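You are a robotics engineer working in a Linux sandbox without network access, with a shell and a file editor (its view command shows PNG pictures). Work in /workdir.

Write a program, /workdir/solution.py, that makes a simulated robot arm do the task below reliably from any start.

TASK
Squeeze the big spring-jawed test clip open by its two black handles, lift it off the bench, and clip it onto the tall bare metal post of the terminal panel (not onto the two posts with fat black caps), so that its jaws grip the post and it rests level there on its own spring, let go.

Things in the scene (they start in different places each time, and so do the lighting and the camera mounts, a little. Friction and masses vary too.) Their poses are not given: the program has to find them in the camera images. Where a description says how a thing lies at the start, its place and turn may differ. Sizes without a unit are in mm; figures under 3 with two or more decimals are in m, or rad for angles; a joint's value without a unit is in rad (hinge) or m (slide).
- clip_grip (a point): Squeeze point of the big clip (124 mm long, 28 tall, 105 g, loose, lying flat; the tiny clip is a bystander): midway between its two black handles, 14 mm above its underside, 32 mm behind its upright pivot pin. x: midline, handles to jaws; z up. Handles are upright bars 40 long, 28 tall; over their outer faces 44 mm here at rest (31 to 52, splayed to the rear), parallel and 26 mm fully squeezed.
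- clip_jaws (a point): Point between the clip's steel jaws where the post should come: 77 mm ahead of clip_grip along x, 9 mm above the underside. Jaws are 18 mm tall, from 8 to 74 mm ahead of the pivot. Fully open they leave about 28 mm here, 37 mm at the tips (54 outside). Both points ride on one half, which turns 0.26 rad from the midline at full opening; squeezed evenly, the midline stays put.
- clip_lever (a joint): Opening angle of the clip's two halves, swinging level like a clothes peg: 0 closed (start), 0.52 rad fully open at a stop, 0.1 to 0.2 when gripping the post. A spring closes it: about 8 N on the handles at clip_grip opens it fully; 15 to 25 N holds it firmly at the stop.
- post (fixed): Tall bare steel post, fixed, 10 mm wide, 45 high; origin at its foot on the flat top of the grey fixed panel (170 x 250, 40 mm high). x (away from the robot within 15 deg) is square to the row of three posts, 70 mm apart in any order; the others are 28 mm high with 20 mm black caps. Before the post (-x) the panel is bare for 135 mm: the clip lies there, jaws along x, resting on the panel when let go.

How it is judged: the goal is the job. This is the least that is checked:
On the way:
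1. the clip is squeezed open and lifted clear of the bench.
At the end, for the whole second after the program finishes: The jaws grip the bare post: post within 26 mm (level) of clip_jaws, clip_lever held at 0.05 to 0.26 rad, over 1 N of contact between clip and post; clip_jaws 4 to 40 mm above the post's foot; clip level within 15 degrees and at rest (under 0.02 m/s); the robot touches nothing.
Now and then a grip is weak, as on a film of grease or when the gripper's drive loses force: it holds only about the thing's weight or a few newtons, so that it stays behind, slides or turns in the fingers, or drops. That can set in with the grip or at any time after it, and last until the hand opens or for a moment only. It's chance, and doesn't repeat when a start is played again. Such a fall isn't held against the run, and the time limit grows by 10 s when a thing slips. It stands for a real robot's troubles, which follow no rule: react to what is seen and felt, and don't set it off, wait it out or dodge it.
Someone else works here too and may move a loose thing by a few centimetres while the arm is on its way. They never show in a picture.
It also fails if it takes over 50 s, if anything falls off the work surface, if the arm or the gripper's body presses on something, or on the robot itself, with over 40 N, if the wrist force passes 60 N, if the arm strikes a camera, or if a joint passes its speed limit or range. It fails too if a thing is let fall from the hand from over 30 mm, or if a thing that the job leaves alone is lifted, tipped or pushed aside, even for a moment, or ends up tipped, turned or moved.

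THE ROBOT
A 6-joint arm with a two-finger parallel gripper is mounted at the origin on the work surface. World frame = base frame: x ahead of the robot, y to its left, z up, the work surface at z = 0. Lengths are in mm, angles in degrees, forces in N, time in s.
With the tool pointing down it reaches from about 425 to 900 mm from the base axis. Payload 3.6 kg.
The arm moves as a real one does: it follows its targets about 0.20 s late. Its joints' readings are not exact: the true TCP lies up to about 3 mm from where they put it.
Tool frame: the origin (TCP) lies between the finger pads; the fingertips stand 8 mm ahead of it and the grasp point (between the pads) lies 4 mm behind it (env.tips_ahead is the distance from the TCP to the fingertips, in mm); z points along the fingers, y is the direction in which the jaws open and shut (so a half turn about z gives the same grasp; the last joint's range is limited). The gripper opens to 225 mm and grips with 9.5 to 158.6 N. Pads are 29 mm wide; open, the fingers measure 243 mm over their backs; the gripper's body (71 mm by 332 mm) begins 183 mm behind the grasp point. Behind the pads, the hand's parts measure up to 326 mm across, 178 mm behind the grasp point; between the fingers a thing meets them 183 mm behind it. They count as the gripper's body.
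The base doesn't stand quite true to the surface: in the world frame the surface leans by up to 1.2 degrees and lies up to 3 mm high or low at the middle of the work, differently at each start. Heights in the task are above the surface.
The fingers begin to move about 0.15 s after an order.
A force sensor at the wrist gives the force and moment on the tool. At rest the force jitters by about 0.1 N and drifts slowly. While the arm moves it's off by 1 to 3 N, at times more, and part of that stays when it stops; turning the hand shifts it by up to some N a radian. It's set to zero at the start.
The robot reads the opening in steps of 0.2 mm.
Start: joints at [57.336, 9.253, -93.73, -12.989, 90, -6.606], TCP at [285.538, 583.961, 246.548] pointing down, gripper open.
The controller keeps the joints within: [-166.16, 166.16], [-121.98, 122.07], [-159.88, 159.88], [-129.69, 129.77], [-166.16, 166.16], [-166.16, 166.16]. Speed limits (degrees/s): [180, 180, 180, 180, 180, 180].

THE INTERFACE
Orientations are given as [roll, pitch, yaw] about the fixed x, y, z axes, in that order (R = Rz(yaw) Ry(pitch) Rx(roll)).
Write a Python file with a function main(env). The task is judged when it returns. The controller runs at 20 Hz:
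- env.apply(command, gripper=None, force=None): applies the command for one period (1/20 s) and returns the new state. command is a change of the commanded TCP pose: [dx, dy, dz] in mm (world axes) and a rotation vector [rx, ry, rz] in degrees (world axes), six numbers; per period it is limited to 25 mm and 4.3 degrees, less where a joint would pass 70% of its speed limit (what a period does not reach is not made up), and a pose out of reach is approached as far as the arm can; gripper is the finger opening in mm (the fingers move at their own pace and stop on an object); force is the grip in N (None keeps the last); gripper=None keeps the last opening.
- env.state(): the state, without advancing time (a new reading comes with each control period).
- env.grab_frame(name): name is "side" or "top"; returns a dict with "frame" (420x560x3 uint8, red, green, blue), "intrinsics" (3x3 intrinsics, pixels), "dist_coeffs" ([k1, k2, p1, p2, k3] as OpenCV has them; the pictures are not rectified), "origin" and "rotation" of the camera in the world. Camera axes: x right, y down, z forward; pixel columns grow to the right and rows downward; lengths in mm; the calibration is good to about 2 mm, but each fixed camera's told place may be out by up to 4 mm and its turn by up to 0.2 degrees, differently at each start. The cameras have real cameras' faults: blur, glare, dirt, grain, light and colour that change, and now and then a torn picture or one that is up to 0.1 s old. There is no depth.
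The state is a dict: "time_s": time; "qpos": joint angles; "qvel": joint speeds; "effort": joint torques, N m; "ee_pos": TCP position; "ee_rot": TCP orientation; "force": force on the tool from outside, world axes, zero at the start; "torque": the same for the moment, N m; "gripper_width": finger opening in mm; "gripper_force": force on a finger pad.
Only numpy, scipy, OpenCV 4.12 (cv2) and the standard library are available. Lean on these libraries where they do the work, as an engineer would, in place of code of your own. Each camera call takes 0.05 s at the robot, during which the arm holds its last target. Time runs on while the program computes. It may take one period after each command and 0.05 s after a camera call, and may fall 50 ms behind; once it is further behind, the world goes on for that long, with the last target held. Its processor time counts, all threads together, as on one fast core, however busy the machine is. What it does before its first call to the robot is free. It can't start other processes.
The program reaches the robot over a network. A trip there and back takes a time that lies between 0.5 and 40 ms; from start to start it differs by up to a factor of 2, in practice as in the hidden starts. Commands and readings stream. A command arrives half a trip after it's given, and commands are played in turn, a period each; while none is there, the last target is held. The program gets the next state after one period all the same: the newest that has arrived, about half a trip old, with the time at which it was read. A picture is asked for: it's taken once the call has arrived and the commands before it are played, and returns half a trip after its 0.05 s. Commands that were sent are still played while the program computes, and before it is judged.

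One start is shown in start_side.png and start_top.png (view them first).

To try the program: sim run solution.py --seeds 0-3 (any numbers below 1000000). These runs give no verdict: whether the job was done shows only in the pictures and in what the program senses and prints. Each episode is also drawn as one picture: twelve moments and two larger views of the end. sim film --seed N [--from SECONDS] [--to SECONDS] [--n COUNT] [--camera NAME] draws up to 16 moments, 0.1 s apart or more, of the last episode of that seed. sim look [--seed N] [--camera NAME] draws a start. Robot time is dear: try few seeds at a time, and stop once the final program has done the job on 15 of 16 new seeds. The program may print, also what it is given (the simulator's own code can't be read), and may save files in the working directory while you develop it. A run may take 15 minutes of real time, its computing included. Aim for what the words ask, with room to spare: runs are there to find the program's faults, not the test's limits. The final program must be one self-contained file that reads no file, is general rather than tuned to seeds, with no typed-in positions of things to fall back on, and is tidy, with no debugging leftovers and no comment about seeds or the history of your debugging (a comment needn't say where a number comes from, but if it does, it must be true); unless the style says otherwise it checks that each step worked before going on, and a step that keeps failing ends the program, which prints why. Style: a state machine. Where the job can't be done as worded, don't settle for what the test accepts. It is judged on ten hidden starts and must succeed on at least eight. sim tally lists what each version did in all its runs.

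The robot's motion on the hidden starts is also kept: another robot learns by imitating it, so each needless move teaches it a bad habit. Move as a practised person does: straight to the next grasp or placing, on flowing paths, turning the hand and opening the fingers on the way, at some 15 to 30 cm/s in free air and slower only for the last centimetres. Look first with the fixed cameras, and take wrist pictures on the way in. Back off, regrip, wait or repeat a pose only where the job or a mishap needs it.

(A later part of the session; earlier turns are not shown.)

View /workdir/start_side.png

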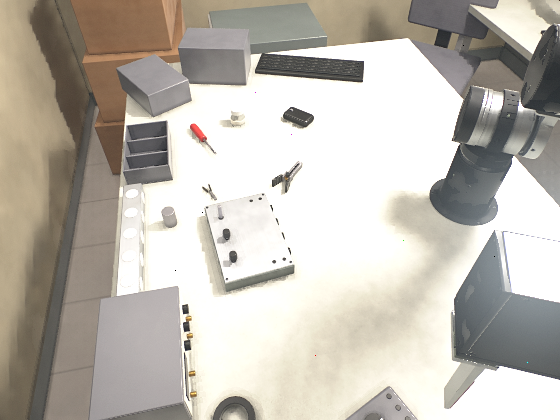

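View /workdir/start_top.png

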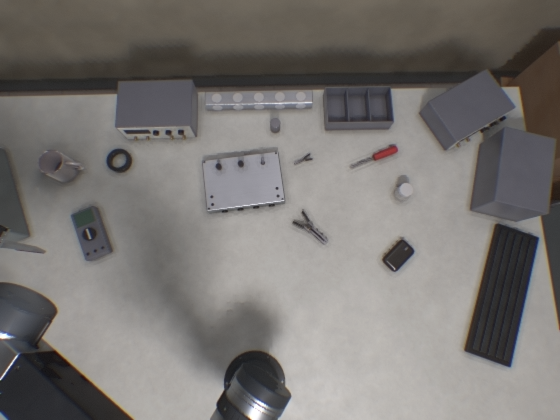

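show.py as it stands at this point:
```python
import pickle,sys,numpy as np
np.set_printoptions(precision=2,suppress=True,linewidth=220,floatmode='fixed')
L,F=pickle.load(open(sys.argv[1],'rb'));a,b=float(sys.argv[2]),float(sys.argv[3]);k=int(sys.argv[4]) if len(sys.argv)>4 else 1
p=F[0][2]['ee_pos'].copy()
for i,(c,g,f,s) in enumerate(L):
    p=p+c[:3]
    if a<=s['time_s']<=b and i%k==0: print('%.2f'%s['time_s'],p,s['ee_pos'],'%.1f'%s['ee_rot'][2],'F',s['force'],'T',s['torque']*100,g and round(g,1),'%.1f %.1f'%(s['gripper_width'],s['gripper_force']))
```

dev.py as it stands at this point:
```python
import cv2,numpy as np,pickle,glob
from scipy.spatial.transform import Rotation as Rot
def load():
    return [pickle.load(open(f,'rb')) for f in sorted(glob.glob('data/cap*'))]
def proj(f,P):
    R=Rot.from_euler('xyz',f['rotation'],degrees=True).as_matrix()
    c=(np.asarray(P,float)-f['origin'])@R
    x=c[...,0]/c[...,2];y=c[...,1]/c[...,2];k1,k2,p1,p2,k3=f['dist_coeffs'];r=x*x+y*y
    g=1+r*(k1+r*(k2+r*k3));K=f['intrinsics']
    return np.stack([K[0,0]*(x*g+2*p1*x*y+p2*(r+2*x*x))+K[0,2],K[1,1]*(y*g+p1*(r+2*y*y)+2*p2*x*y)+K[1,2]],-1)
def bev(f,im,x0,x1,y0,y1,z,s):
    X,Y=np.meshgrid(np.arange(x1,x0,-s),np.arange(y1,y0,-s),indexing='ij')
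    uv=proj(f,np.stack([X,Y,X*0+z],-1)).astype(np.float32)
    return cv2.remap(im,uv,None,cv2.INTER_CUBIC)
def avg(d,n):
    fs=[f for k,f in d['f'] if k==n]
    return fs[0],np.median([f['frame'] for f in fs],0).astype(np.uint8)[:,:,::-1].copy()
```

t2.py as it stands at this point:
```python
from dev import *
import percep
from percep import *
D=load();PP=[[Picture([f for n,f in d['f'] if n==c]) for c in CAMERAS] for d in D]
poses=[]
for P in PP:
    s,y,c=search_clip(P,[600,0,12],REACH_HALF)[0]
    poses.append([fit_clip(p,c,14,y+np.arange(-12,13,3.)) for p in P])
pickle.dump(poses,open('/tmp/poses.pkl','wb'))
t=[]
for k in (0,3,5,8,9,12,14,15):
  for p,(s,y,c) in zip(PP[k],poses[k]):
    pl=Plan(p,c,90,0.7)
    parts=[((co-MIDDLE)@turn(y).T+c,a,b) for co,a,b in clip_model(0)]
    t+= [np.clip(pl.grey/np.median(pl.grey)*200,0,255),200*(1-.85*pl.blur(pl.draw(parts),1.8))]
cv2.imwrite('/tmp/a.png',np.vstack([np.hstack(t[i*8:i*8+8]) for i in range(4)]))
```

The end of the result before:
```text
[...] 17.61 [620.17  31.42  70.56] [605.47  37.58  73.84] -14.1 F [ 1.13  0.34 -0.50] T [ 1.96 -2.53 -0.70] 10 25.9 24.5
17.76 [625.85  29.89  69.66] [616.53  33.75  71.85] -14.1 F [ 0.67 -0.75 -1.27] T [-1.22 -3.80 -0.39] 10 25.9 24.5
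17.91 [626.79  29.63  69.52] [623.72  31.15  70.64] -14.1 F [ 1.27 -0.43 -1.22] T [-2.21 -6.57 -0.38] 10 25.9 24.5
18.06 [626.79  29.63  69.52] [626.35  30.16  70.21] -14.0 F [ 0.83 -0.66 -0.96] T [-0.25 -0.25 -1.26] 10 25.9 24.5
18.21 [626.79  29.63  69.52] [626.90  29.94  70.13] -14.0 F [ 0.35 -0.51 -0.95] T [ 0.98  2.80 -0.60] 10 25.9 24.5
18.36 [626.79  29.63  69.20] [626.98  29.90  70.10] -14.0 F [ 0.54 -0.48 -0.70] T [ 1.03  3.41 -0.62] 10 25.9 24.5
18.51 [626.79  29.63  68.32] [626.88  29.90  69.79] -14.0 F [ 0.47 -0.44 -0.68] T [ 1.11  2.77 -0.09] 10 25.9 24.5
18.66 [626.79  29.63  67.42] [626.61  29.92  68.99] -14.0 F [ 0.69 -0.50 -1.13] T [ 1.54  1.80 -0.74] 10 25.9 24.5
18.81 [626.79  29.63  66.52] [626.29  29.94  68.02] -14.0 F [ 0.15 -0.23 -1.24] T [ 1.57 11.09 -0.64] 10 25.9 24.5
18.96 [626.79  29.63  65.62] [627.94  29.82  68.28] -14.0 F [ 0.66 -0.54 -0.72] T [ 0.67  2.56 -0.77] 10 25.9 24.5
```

```bash
cd /workdir; python3 show.py logs/20353471562.pkl 20 23.2; echo;  python3 show.py logs/20353513361.pkl 21.5 24.5
cat > crops.py <<'E'
import pickle,sys,numpy as np,cv2
from dev import proj
t=[]
for fn in sys.argv[2:]:
  L,F=pickle.load(open(fn,'rb'))
  for n,f,s,i in F:
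    if n!=sys.argv[1] or s['ee_pos'][2]>200: continue
    p=s['ee_pos'].copy(); p[2]=min(p[2],max(p[2]-30,20))
    c=proj(f,p);im=cv2.getRectSubPix(f['frame'][:,:,::-1].copy(),(110,110),tuple(map(float,c)))
    im=cv2.resize(im,None,fx=3,fy=3,interpolation=cv2.INTER_CUBIC)
    cv2.putText(im,'%.1f z%.0f w%.0f'%(s['time_s'],s['ee_pos'][2],s['gripper_width']),(3,14),0,.5,(0,255,255),1);t.append(im)
while len(t)%6:t.append(t[0]*0)
cv2.imwrite('/tmp/a.png',np.vstack([np.hstack(t[i:i+6]) for i in range(0,len(t),6)]))
E
python3 crops.py side logs/20353471562.pkl logs/20353513361.pkl
```

View /tmp/a.png

```text
20.01 [626.79  29.63  62.77] [627.59  29.85  61.74] -14.0 F [-0.18 -0.28  4.82] T [ 5.66 25.52 -1.43] 10 25.9 24.5
20.06 [626.79  29.63  62.77] [627.59  29.85  61.75] -14.0 F [-0.11 -0.38  4.89] T [ 4.20 25.31 -1.17] 10 25.9 24.5
20.11 [626.79  29.63  62.77] [627.59  29.85  61.75] -14.0 F [-0.06 -0.46  4.77] T [ 4.95 22.68 -1.57] 10 25.9 24.5
20.16 [626.79  29.63  62.77] [627.59  29.85  61.74] -14.0 F [-0.11 -0.22  4.73] T [ 5.01 23.06 -1.54] 10 25.9 24.5
20.21 [626.79  29.63  62.77] [627.59  29.85  61.74] -14.0 F [-0.21 -0.20  4.69] T [ 5.56 22.88 -1.32] 10 25.9 24.5
20.26 [626.79  29.63  62.77] [627.54  29.84  61.72] -14.0 F [ 2.42 -0.74  7.29] T [-13.26 -61.33   0.32] 10 25.9 24.5
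20.31 [626.79  29.63  62.77] [627.49  29.85  61.70] -14.0 F [ 2.57 -0.87  9.79] T [-23.26 -76.10   1.17] 10 25.9 24.5
20.36 [626.79  29.63  62.77] [627.49  29.84  61.70] -14.0 F [ 2.57 -0.85  9.81] T [-23.13 -77.89   0.94] 10 25.9 24.5
20.41 [626.79  29.63  62.77] [627.49  29.84  61.70] -14.0 F [ 2.47 -0.84  9.84] T [-23.84 -76.14   0.63] 10 25.9 24.5
20.60 [626.79  29.63  62.77] [627.49  29.84  61.70] -14.0 F [ 2.70 -1.12  9.81] T [-23.48 -75.83   0.68] 70 25.9 24.5
20.65 [626.79  29.63  62.77] [627.49  29.84  61.70] -14.0 F [ 2.63 -0.94  9.84] T [-23.55 -76.78   0.90] 70 25.9 24.5
20.70 [626.79  29.63  62.77] [627.49  29.85  61.70] -14.0 F [ 2.61 -0.97  9.72] T [-23.68 -76.47   0.88] 70 25.9 24.5
20.75 [626.79  29.63  62.77] [627.27  29.86  61.55] -14.0 F [ 0.97 -2.16  6.23] T [-16.35 -23.19   4.91] 70 27.4 4.9
20.80 [626.79  29.63  62.77] [627.03  29.89  61.40] -14.0 F [ 0.84 -1.06  6.92] T [-0.16 -6.49  0.17] 70 32.4 3.9
20.85 [626.79  29.63  62.77] [626.95  29.90  61.34] -14.0 F [ 0.97 -0.92  6.02] T [  0.46 -12.21   0.78] 70 38.5 3.3
20.90 [626.79  29.63  62.77] [626.84  29.87  61.25] -14.0 F [ 0.84 -2.30  1.76] T [-39.99  -6.38  -6.08] 70 44.9 1.9
20.95 [626.79  29.63  62.77] [626.41  29.93  60.97] -14.0 F [ 0.32 -1.52  0.23] T [-10.56  -0.39  -0.41] 70 51.5 0.0
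21.00 [626.79  29.63  62.77] [626.03  29.96  60.74] -14.0 F [ 0.24 -0.80  0.20] T [ 0.24 -1.83 -0.11] 70 58.3 0.0
21.05 [626.79  29.63  62.77] [625.77  29.98  60.57] -14.0 F [ 0.44 -0.47  0.32] T [ 1.14 -2.25 -0.33] 70 65.0 0.0
21.10 [626.79  29.63  62.77] [625.57  29.99  60.45] -14.0 F [ 0.57 -0.43  0.53] T [-0.53 -2.27 -0.40] 70 68.3 0.0
21.15 [626.79  29.63  62.77] [625.41  30.00  60.34] -14.0 F [ 0.74 -0.43  0.32] T [-1.40 -2.88 -1.06] 70 69.4 0.0
21.20 [626.79  29.63  62.77] [625.29  30.01  60.27] -14.0 F [ 0.81 -0.46  0.37] T [-1.33 -4.85 -0.37] 70 69.7 0.0
21.25 [626.79  29.63  62.77] [625.27  30.01  60.52] -14.0 F [ 0.55 -0.64  0.10] T [-1.99  0.18 -0.98] 70 69.9 0.0
21.30 [626.79  29.63  62.77] [625.38  30.01  60.91] -14.0 F [ 0.55 -0.12  0.34] T [-0.44 -2.82 -0.47] 70 69.9 0.0
21.35 [626.79  29.63  62.77] [625.46  30.00  61.25] -14.0 F [ 0.55 -0.56  0.46] T [-0.57 -2.93 -1.05] 70 69.9 0.0
21.40 [626.79  29.63  62.77] [625.52  30.00  61.52] -14.0 F [ 0.62 -0.22  0.49] T [-1.28 -2.58 -1.36] 70 69.9 0.0
21.45 [626.79  29.63  62.77] [625.56  29.99  61.73] -14.0 F [ 0.73 -0.52  0.44] T [-0.43 -1.70 -0.93] 70 69.9 0.0
21.50 [626.79  29.63  62.77] [625.59  29.99  61.89] -14.0 F [ 0.48 -0.39  0.22] T [-0.22 -1.51 -0.50] 70 69.9 0.0
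21.55 [626.79  29.63  62.77] [625.61  29.99  62.01] -14.0 F [ 0.28 -0.20  0.31] T [-0.25 -2.78 -0.42] 70 69.9 0.0
21.60 [626.79  29.63  62.88] [625.62  29.99  62.09] -14.0 F [ 0.74 -0.51  0.44] T [-0.24 -2.49 -0.58] 70 69.9 0.0
21.65 [626.79  29.63  63.64] [625.63  29.99  62.16] -14.0 F [ 0.66 -0.20  0.29] T [-0.30 -2.18 -0.82] 70 69.9 0.0
21.70 [626.79  29.63  65.60] [625.60  29.99  62.21] -14.0 F [ 0.56 -0.53  0.07] T [-0.48 -3.03 -0.35] 70 69.9 0.0
21.75 [626.79  29.63  69.13] [625.56  30.00  62.41] -14.0 F [ 0.31 -0.04 -0.70] T [-0.74  1.99 -0.65] 70 69.9 0.0
21.80 [626.79  29.63  74.35] [625.79  29.97  63.27] -14.0 F [ 0.72 -0.42 -0.63] T [-1.35 -2.36 -1.09] 70 69.9 0.0
21.85 [626.79  29.63  81.14] [625.99  29.96  64.90] -14.0 F [ 1.29 -0.61 -0.42] T [-0.98 -2.85 -0.93] 70 69.9 0.0
21.90 [626.79  29.63  89.13] [626.12  29.95  67.57] -14.0 F [ 0.41 -0.45 -1.06] T [-0.29 -2.49 -0.23] 70 69.9 0.0
21.95 [626.79  29.63  97.77] [626.24  29.94  71.53] -14.0 F [ 0.63 -0.17 -1.30] T [-1.39 -0.42 -1.52] 70 69.9 0.0
22.00 [626.79  29.63 106.41] [626.42  29.93  76.84] -14.0 F [ 0.24 -0.12 -0.57] T [-0.80 -1.81 -0.45] 70 69.9 0.0
22.05 [626.79  29.63 114.40] [626.62  29.92  83.30] -14.0 F [ 0.39 -0.66 -0.65] T [-0.66 -1.87 -0.96] 70 69.9 0.0
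22.10 [626.79  29.63 121.19] [626.82  29.90  90.62] -14.0 F [ 0.66 -1.12  0.52] T [-1.18 -1.89 -1.21] 70 69.9 0.0
22.15 [626.79  29.63 126.41] [627.02  29.89  98.38] -14.0 F [ 0.56 -0.38 -0.29] T [-0.53 -1.36 -0.64] 70 69.9 0.0
22.20 [626.79  29.63 129.94] [627.22  29.88 106.09] -14.0 F [ 0.48 -0.34  0.40] T [-0.94 -1.52 -0.22] 70 69.9 0.0
22.25 [626.79  29.63 131.90] [627.39  29.86 113.27] -14.0 F [-0.05 -0.82  1.75] T [-0.54 -1.32 -0.87] 70 69.9 0.0
22.30 [626.79  29.63 132.66] [627.49  29.86 119.46] -14.0 F [0.85 0.08 1.72] T [-0.91 -1.74 -1.23] 70 69.9 0.0
22.35 [626.79  29.63 132.77] [627.53  29.85 124.39] -14.0 F [0.34 0.16 1.78] T [ 0.48 -0.94 -1.02] 70 69.9 0.0
22.40 [626.79  29.63 132.77] [627.48  29.86 127.92] -14.0 F [ 0.38 -0.23  1.85] T [-0.60 -1.14 -0.89] 70 69.9 0.0
22.45 [626.79  29.63 132.77] [627.33  29.87 130.15] -14.0 F [ 0.58 -0.26  1.51] T [-0.02 -1.16 -1.15] 70 69.9 0.0
22.50 [626.79  29.63 132.77] [627.14  29.88 131.43] -14.0 F [ 0.50 -0.52  1.08] T [-0.65 -1.67 -0.59] 70 69.9 0.0
22.55 [626.79  29.63 132.77] [626.96  29.89 132.09] -14.0 F [ 0.45 -0.63  0.33] T [-0.68 -1.04 -0.10] 70 69.9 0.0
22.60 [626.79  29.63 132.77] [626.83  29.90 132.44] -14.0 F [ 0.35 -0.44  0.54] T [-0.40 -0.49 -0.83] 70 69.9 0.0
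22.65 [626.79  29.63 132.77] [626.77  29.91 132.64] -14.0 F [ 0.44 -0.68  0.42] T [-0.91 -0.97 -0.97] 70 69.9 0.0

21.51 [460.99 168.06  59.15] [461.90 168.47  57.99] 12.8 F [-1.66 -0.50  7.54] T [-8.09 64.50  1.43] 10 25.6 24.9
21.56 [460.99 168.06  59.15] [461.90 168.47  57.98] 12.8 F [-1.62 -0.37  7.60] T [-9.20 64.23  1.65] 10 25.6 24.9
21.61 [460.99 168.06  59.15] [461.90 168.47  57.98] 12.8 F [-1.74 -0.42  7.82] T [-8.82 63.53  1.91] 10 25.6 24.9
21.66 [460.99 168.06  59.15] [461.87 168.47  57.97] 12.8 F [ 0.81  0.19 10.00] T [ 12.36 -23.91  -1.33] 10 25.6 24.9
21.71 [460.99 168.06  59.15] [461.87 168.46  57.97] 12.8 F [ 0.79  0.14 10.07] T [ 12.21 -24.07  -1.70] 10 25.6 24.9
21.94 [460.99 168.06  59.15] [461.87 168.46  57.97] 12.8 F [ 0.82 -0.03 10.07] T [ 12.79 -24.04  -0.76] 70 25.6 24.9
21.99 [460.99 168.06  59.15] [461.87 168.46  57.97] 12.8 F [ 0.87  0.09 10.16] T [ 11.72 -24.17  -0.73] 70 25.6 24.9
22.04 [460.99 168.06  59.15] [461.87 168.46  57.97] 12.8 F [ 0.94  0.25 10.03] T [ 12.54 -23.39  -1.32] 70 25.6 24.9
22.09 [460.99 168.06  59.15] [461.85 168.45  57.95] 12.8 F [ 1.49 -0.37  6.46] T [ -9.26 -22.42   2.94] 70 25.8 16.0
22.14 [460.99 168.06  59.15] [461.51 168.31  57.72] 12.8 F [ 0.30 -0.27  6.50] T [ -3.36 -14.09   0.54] 70 29.3 3.7
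22.19 [460.99 168.06  59.15] [461.46 168.30  57.69] 12.8 F [ 0.40 -0.13  5.93] T [  1.22 -10.65   1.01] 70 35.0 3.3
22.24 [460.99 168.06  59.15] [461.37 168.26  57.62] 12.8 F [ 0.43 -1.12  2.35] T [-30.20 -13.02  -6.77] 70 41.4 2.6
22.29 [460.99 168.06  59.15] [460.99 168.12  57.36] 12.8 F [ 0.18 -0.12  0.95] T [ 0.77 -4.30  0.25] 70 47.8 0.0
22.34 [460.99 168.06  59.15] [460.27 167.97  56.89] 12.8 F [-0.53 -0.37  0.12] T [-2.42  2.94  0.69] 70 54.6 0.0
22.39 [460.99 168.06  59.15] [459.72 167.86  56.55] 12.8 F [ 0.36  0.01 -0.71] T [ 1.17 -6.95  0.03] 70 61.3 0.0
22.44 [460.99 168.06  59.15] [459.46 167.81  56.63] 12.8 F [-0.25  0.04  0.10] T [1.44 1.77 0.17] 70 66.8 0.0
22.49 [460.99 168.06  59.15] [459.40 167.79  56.91] 12.8 F [-0.25 -0.10  0.63] T [ 1.27 -2.21 -0.45] 70 68.8 0.0
22.54 [460.99 168.06  59.15] [459.37 167.79  57.20] 12.8 F [-0.30  0.19  0.54] T [ 1.01 -0.13  0.28] 70 69.6 0.0
22.59 [460.99 168.06  59.15] [459.35 167.79  57.47] 12.8 F [-0.17  0.21  0.66] T [ 1.12 -1.26 -0.41] 70 69.9 0.0
22.64 [460.99 168.06  59.15] [459.35 167.79  57.69] 12.8 F [-0.50 -0.12  0.60] T [ 1.19 -0.11  0.33] 70 69.9 0.0
22.69 [460.99 168.06  59.15] [459.34 167.78  57.87] 12.8 F [-0.21 -0.16  0.61] T [ 1.00 -0.08 -0.03] 70 69.9 0.0
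22.74 [460.99 168.06  59.15] [459.33 167.78  58.01] 12.8 F [-0.29 -0.17  0.31] T [ 0.72 -0.17  0.13] 70 69.9 0.0
22.79 [460.99 168.06  59.15] [459.32 167.78  58.10] 12.8 F [-0.16  0.08  0.41] T [ 1.34 -0.70 -0.38] 70 69.9 0.0
22.84 [460.99 168.06  59.15] [459.33 167.78  58.18] 12.8 F [-1.60 -0.09 -0.61] T [-3.53 18.69  0.60] 70 69.9 0.0
22.89 [460.99 168.06  59.15] [459.78 167.87  58.55] 12.8 F [0.14 0.34 0.27] T [ 1.05 -1.22  0.38] 70 69.9 0.0
22.94 [460.99 168.06  59.27] [460.24 167.96  58.92] 12.8 F [-0.06  0.36  0.65] T [ 1.63 -0.93  0.18] 70 69.9 0.0
22.99 [460.99 168.06  60.03] [460.55 168.03  59.17] 12.8 F [-0.06  0.12  0.51] T [ 1.39 -0.81  0.53] 70 69.9 0.0
23.04 [460.99 168.06  61.99] [460.78 168.07  59.36] 12.8 F [-0.40  0.13  0.12] T [1.09 0.39 0.44] 70 69.9 0.0
23.09 [460.99 168.06  65.51] [460.93 168.10  59.58] 12.8 F [-0.25  0.31  0.06] T [ 2.02 -1.93  0.53] 70 69.9 0.0
23.14 [460.99 168.06  70.74] [460.84 168.08  59.95] 12.8 F [-0.36  0.15 -0.50] T [0.71 0.69 0.09] 70 69.9 0.0
23.19 [460.99 168.06  77.53] [460.77 168.07  60.93] 12.8 F [ 0.03  0.02 -1.03] T [ 1.19  0.43 -0.01] 70 69.9 0.0
23.24 [460.99 168.06  85.52] [460.74 168.06  62.90] 12.8 F [-0.29 -0.14 -1.05] T [ 0.38  1.02 -0.36] 70 69.9 0.0
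23.29 [460.99 168.06  94.15] [460.76 168.06  66.10] 12.8 F [-0.30 -0.08 -0.85] T [ 0.59  1.40 -0.28] 70 69.9 0.0
23.34 [460.99 168.06 102.79] [460.84 168.08  70.63] 12.8 F [-1.22 -0.18 -1.25] T [0.67 1.47 0.05] 70 69.9 0.0
23.39 [460.99 168.06 110.78] [460.96 168.11  76.41] 12.8 F [-0.75 -0.07 -0.97] T [ 0.41  1.04 -0.09] 70 69.9 0.0
23.44 [460.99 168.06 117.57] [461.13 168.14  83.25] 12.8 F [-0.56 -0.11 -0.92] T [0.62 1.34 0.09] 70 69.9 0.0
23.49 [460.99 168.06 122.79] [461.33 168.18  90.77] 12.8 F [-0.09 -1.30 -0.97] T [0.82 1.31 0.51] 70 69.9 0.0
23.54 [460.99 168.06 126.32] [461.52 168.22  98.51] 12.8 F [-0.34  0.21  0.25] T [ 1.02  0.12 -0.20] 70 69.9 0.0
23.59 [460.99 168.06 128.28] [461.69 168.25 105.96] 12.8 F [-0.67 -0.20  1.77] T [0.42 0.79 0.34] 70 69.9 0.0
23.64 [460.99 168.06 129.04] [461.80 168.28 112.65] 12.8 F [-1.04 -0.02  1.30] T [ 0.31 -0.18 -0.25] 70 69.9 0.0
23.69 [460.99 168.06 129.15] [461.84 168.28 118.21] 12.8 F [-0.15  0.20  1.74] T [ 0.20  0.73 -0.20] 70 69.9 0.0
23.74 [460.99 168.06 129.15] [461.81 168.28 122.47] 12.8 F [-0.45 -0.42  1.81] T [0.93 1.17 0.00] 70 69.9 0.0
23.79 [460.99 168.06 129.15] [461.71 168.26 125.39] 12.8 F [-0.13 -0.38  1.95] T [0.58 0.60 0.38] 70 69.9 0.0
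23.84 [460.99 168.06 129.15] [461.54 168.22 127.17] 12.8 F [-0.37 -0.27  1.25] T [0.86 1.18 0.02] 70 69.9 0.0
23.89 [460.99 168.06 129.15] [461.34 168.18 128.17] 12.8 F [-0.18 -0.02  0.80] T [ 0.64  0.90 -0.10] 70 69.9 0.0
23.94 [460.99 168.06 129.15] [461.18 168.15 128.70] 12.8 F [0.04 0.09 0.45] T [0.38 1.50 0.56] 70 69.9 0.0
23.99 [460.99 168.06 129.15] [461.08 168.13 128.99] 12.8 F [-0.23  0.35  0.30] T [1.09 1.60 0.52] 70 69.9 0.0
```

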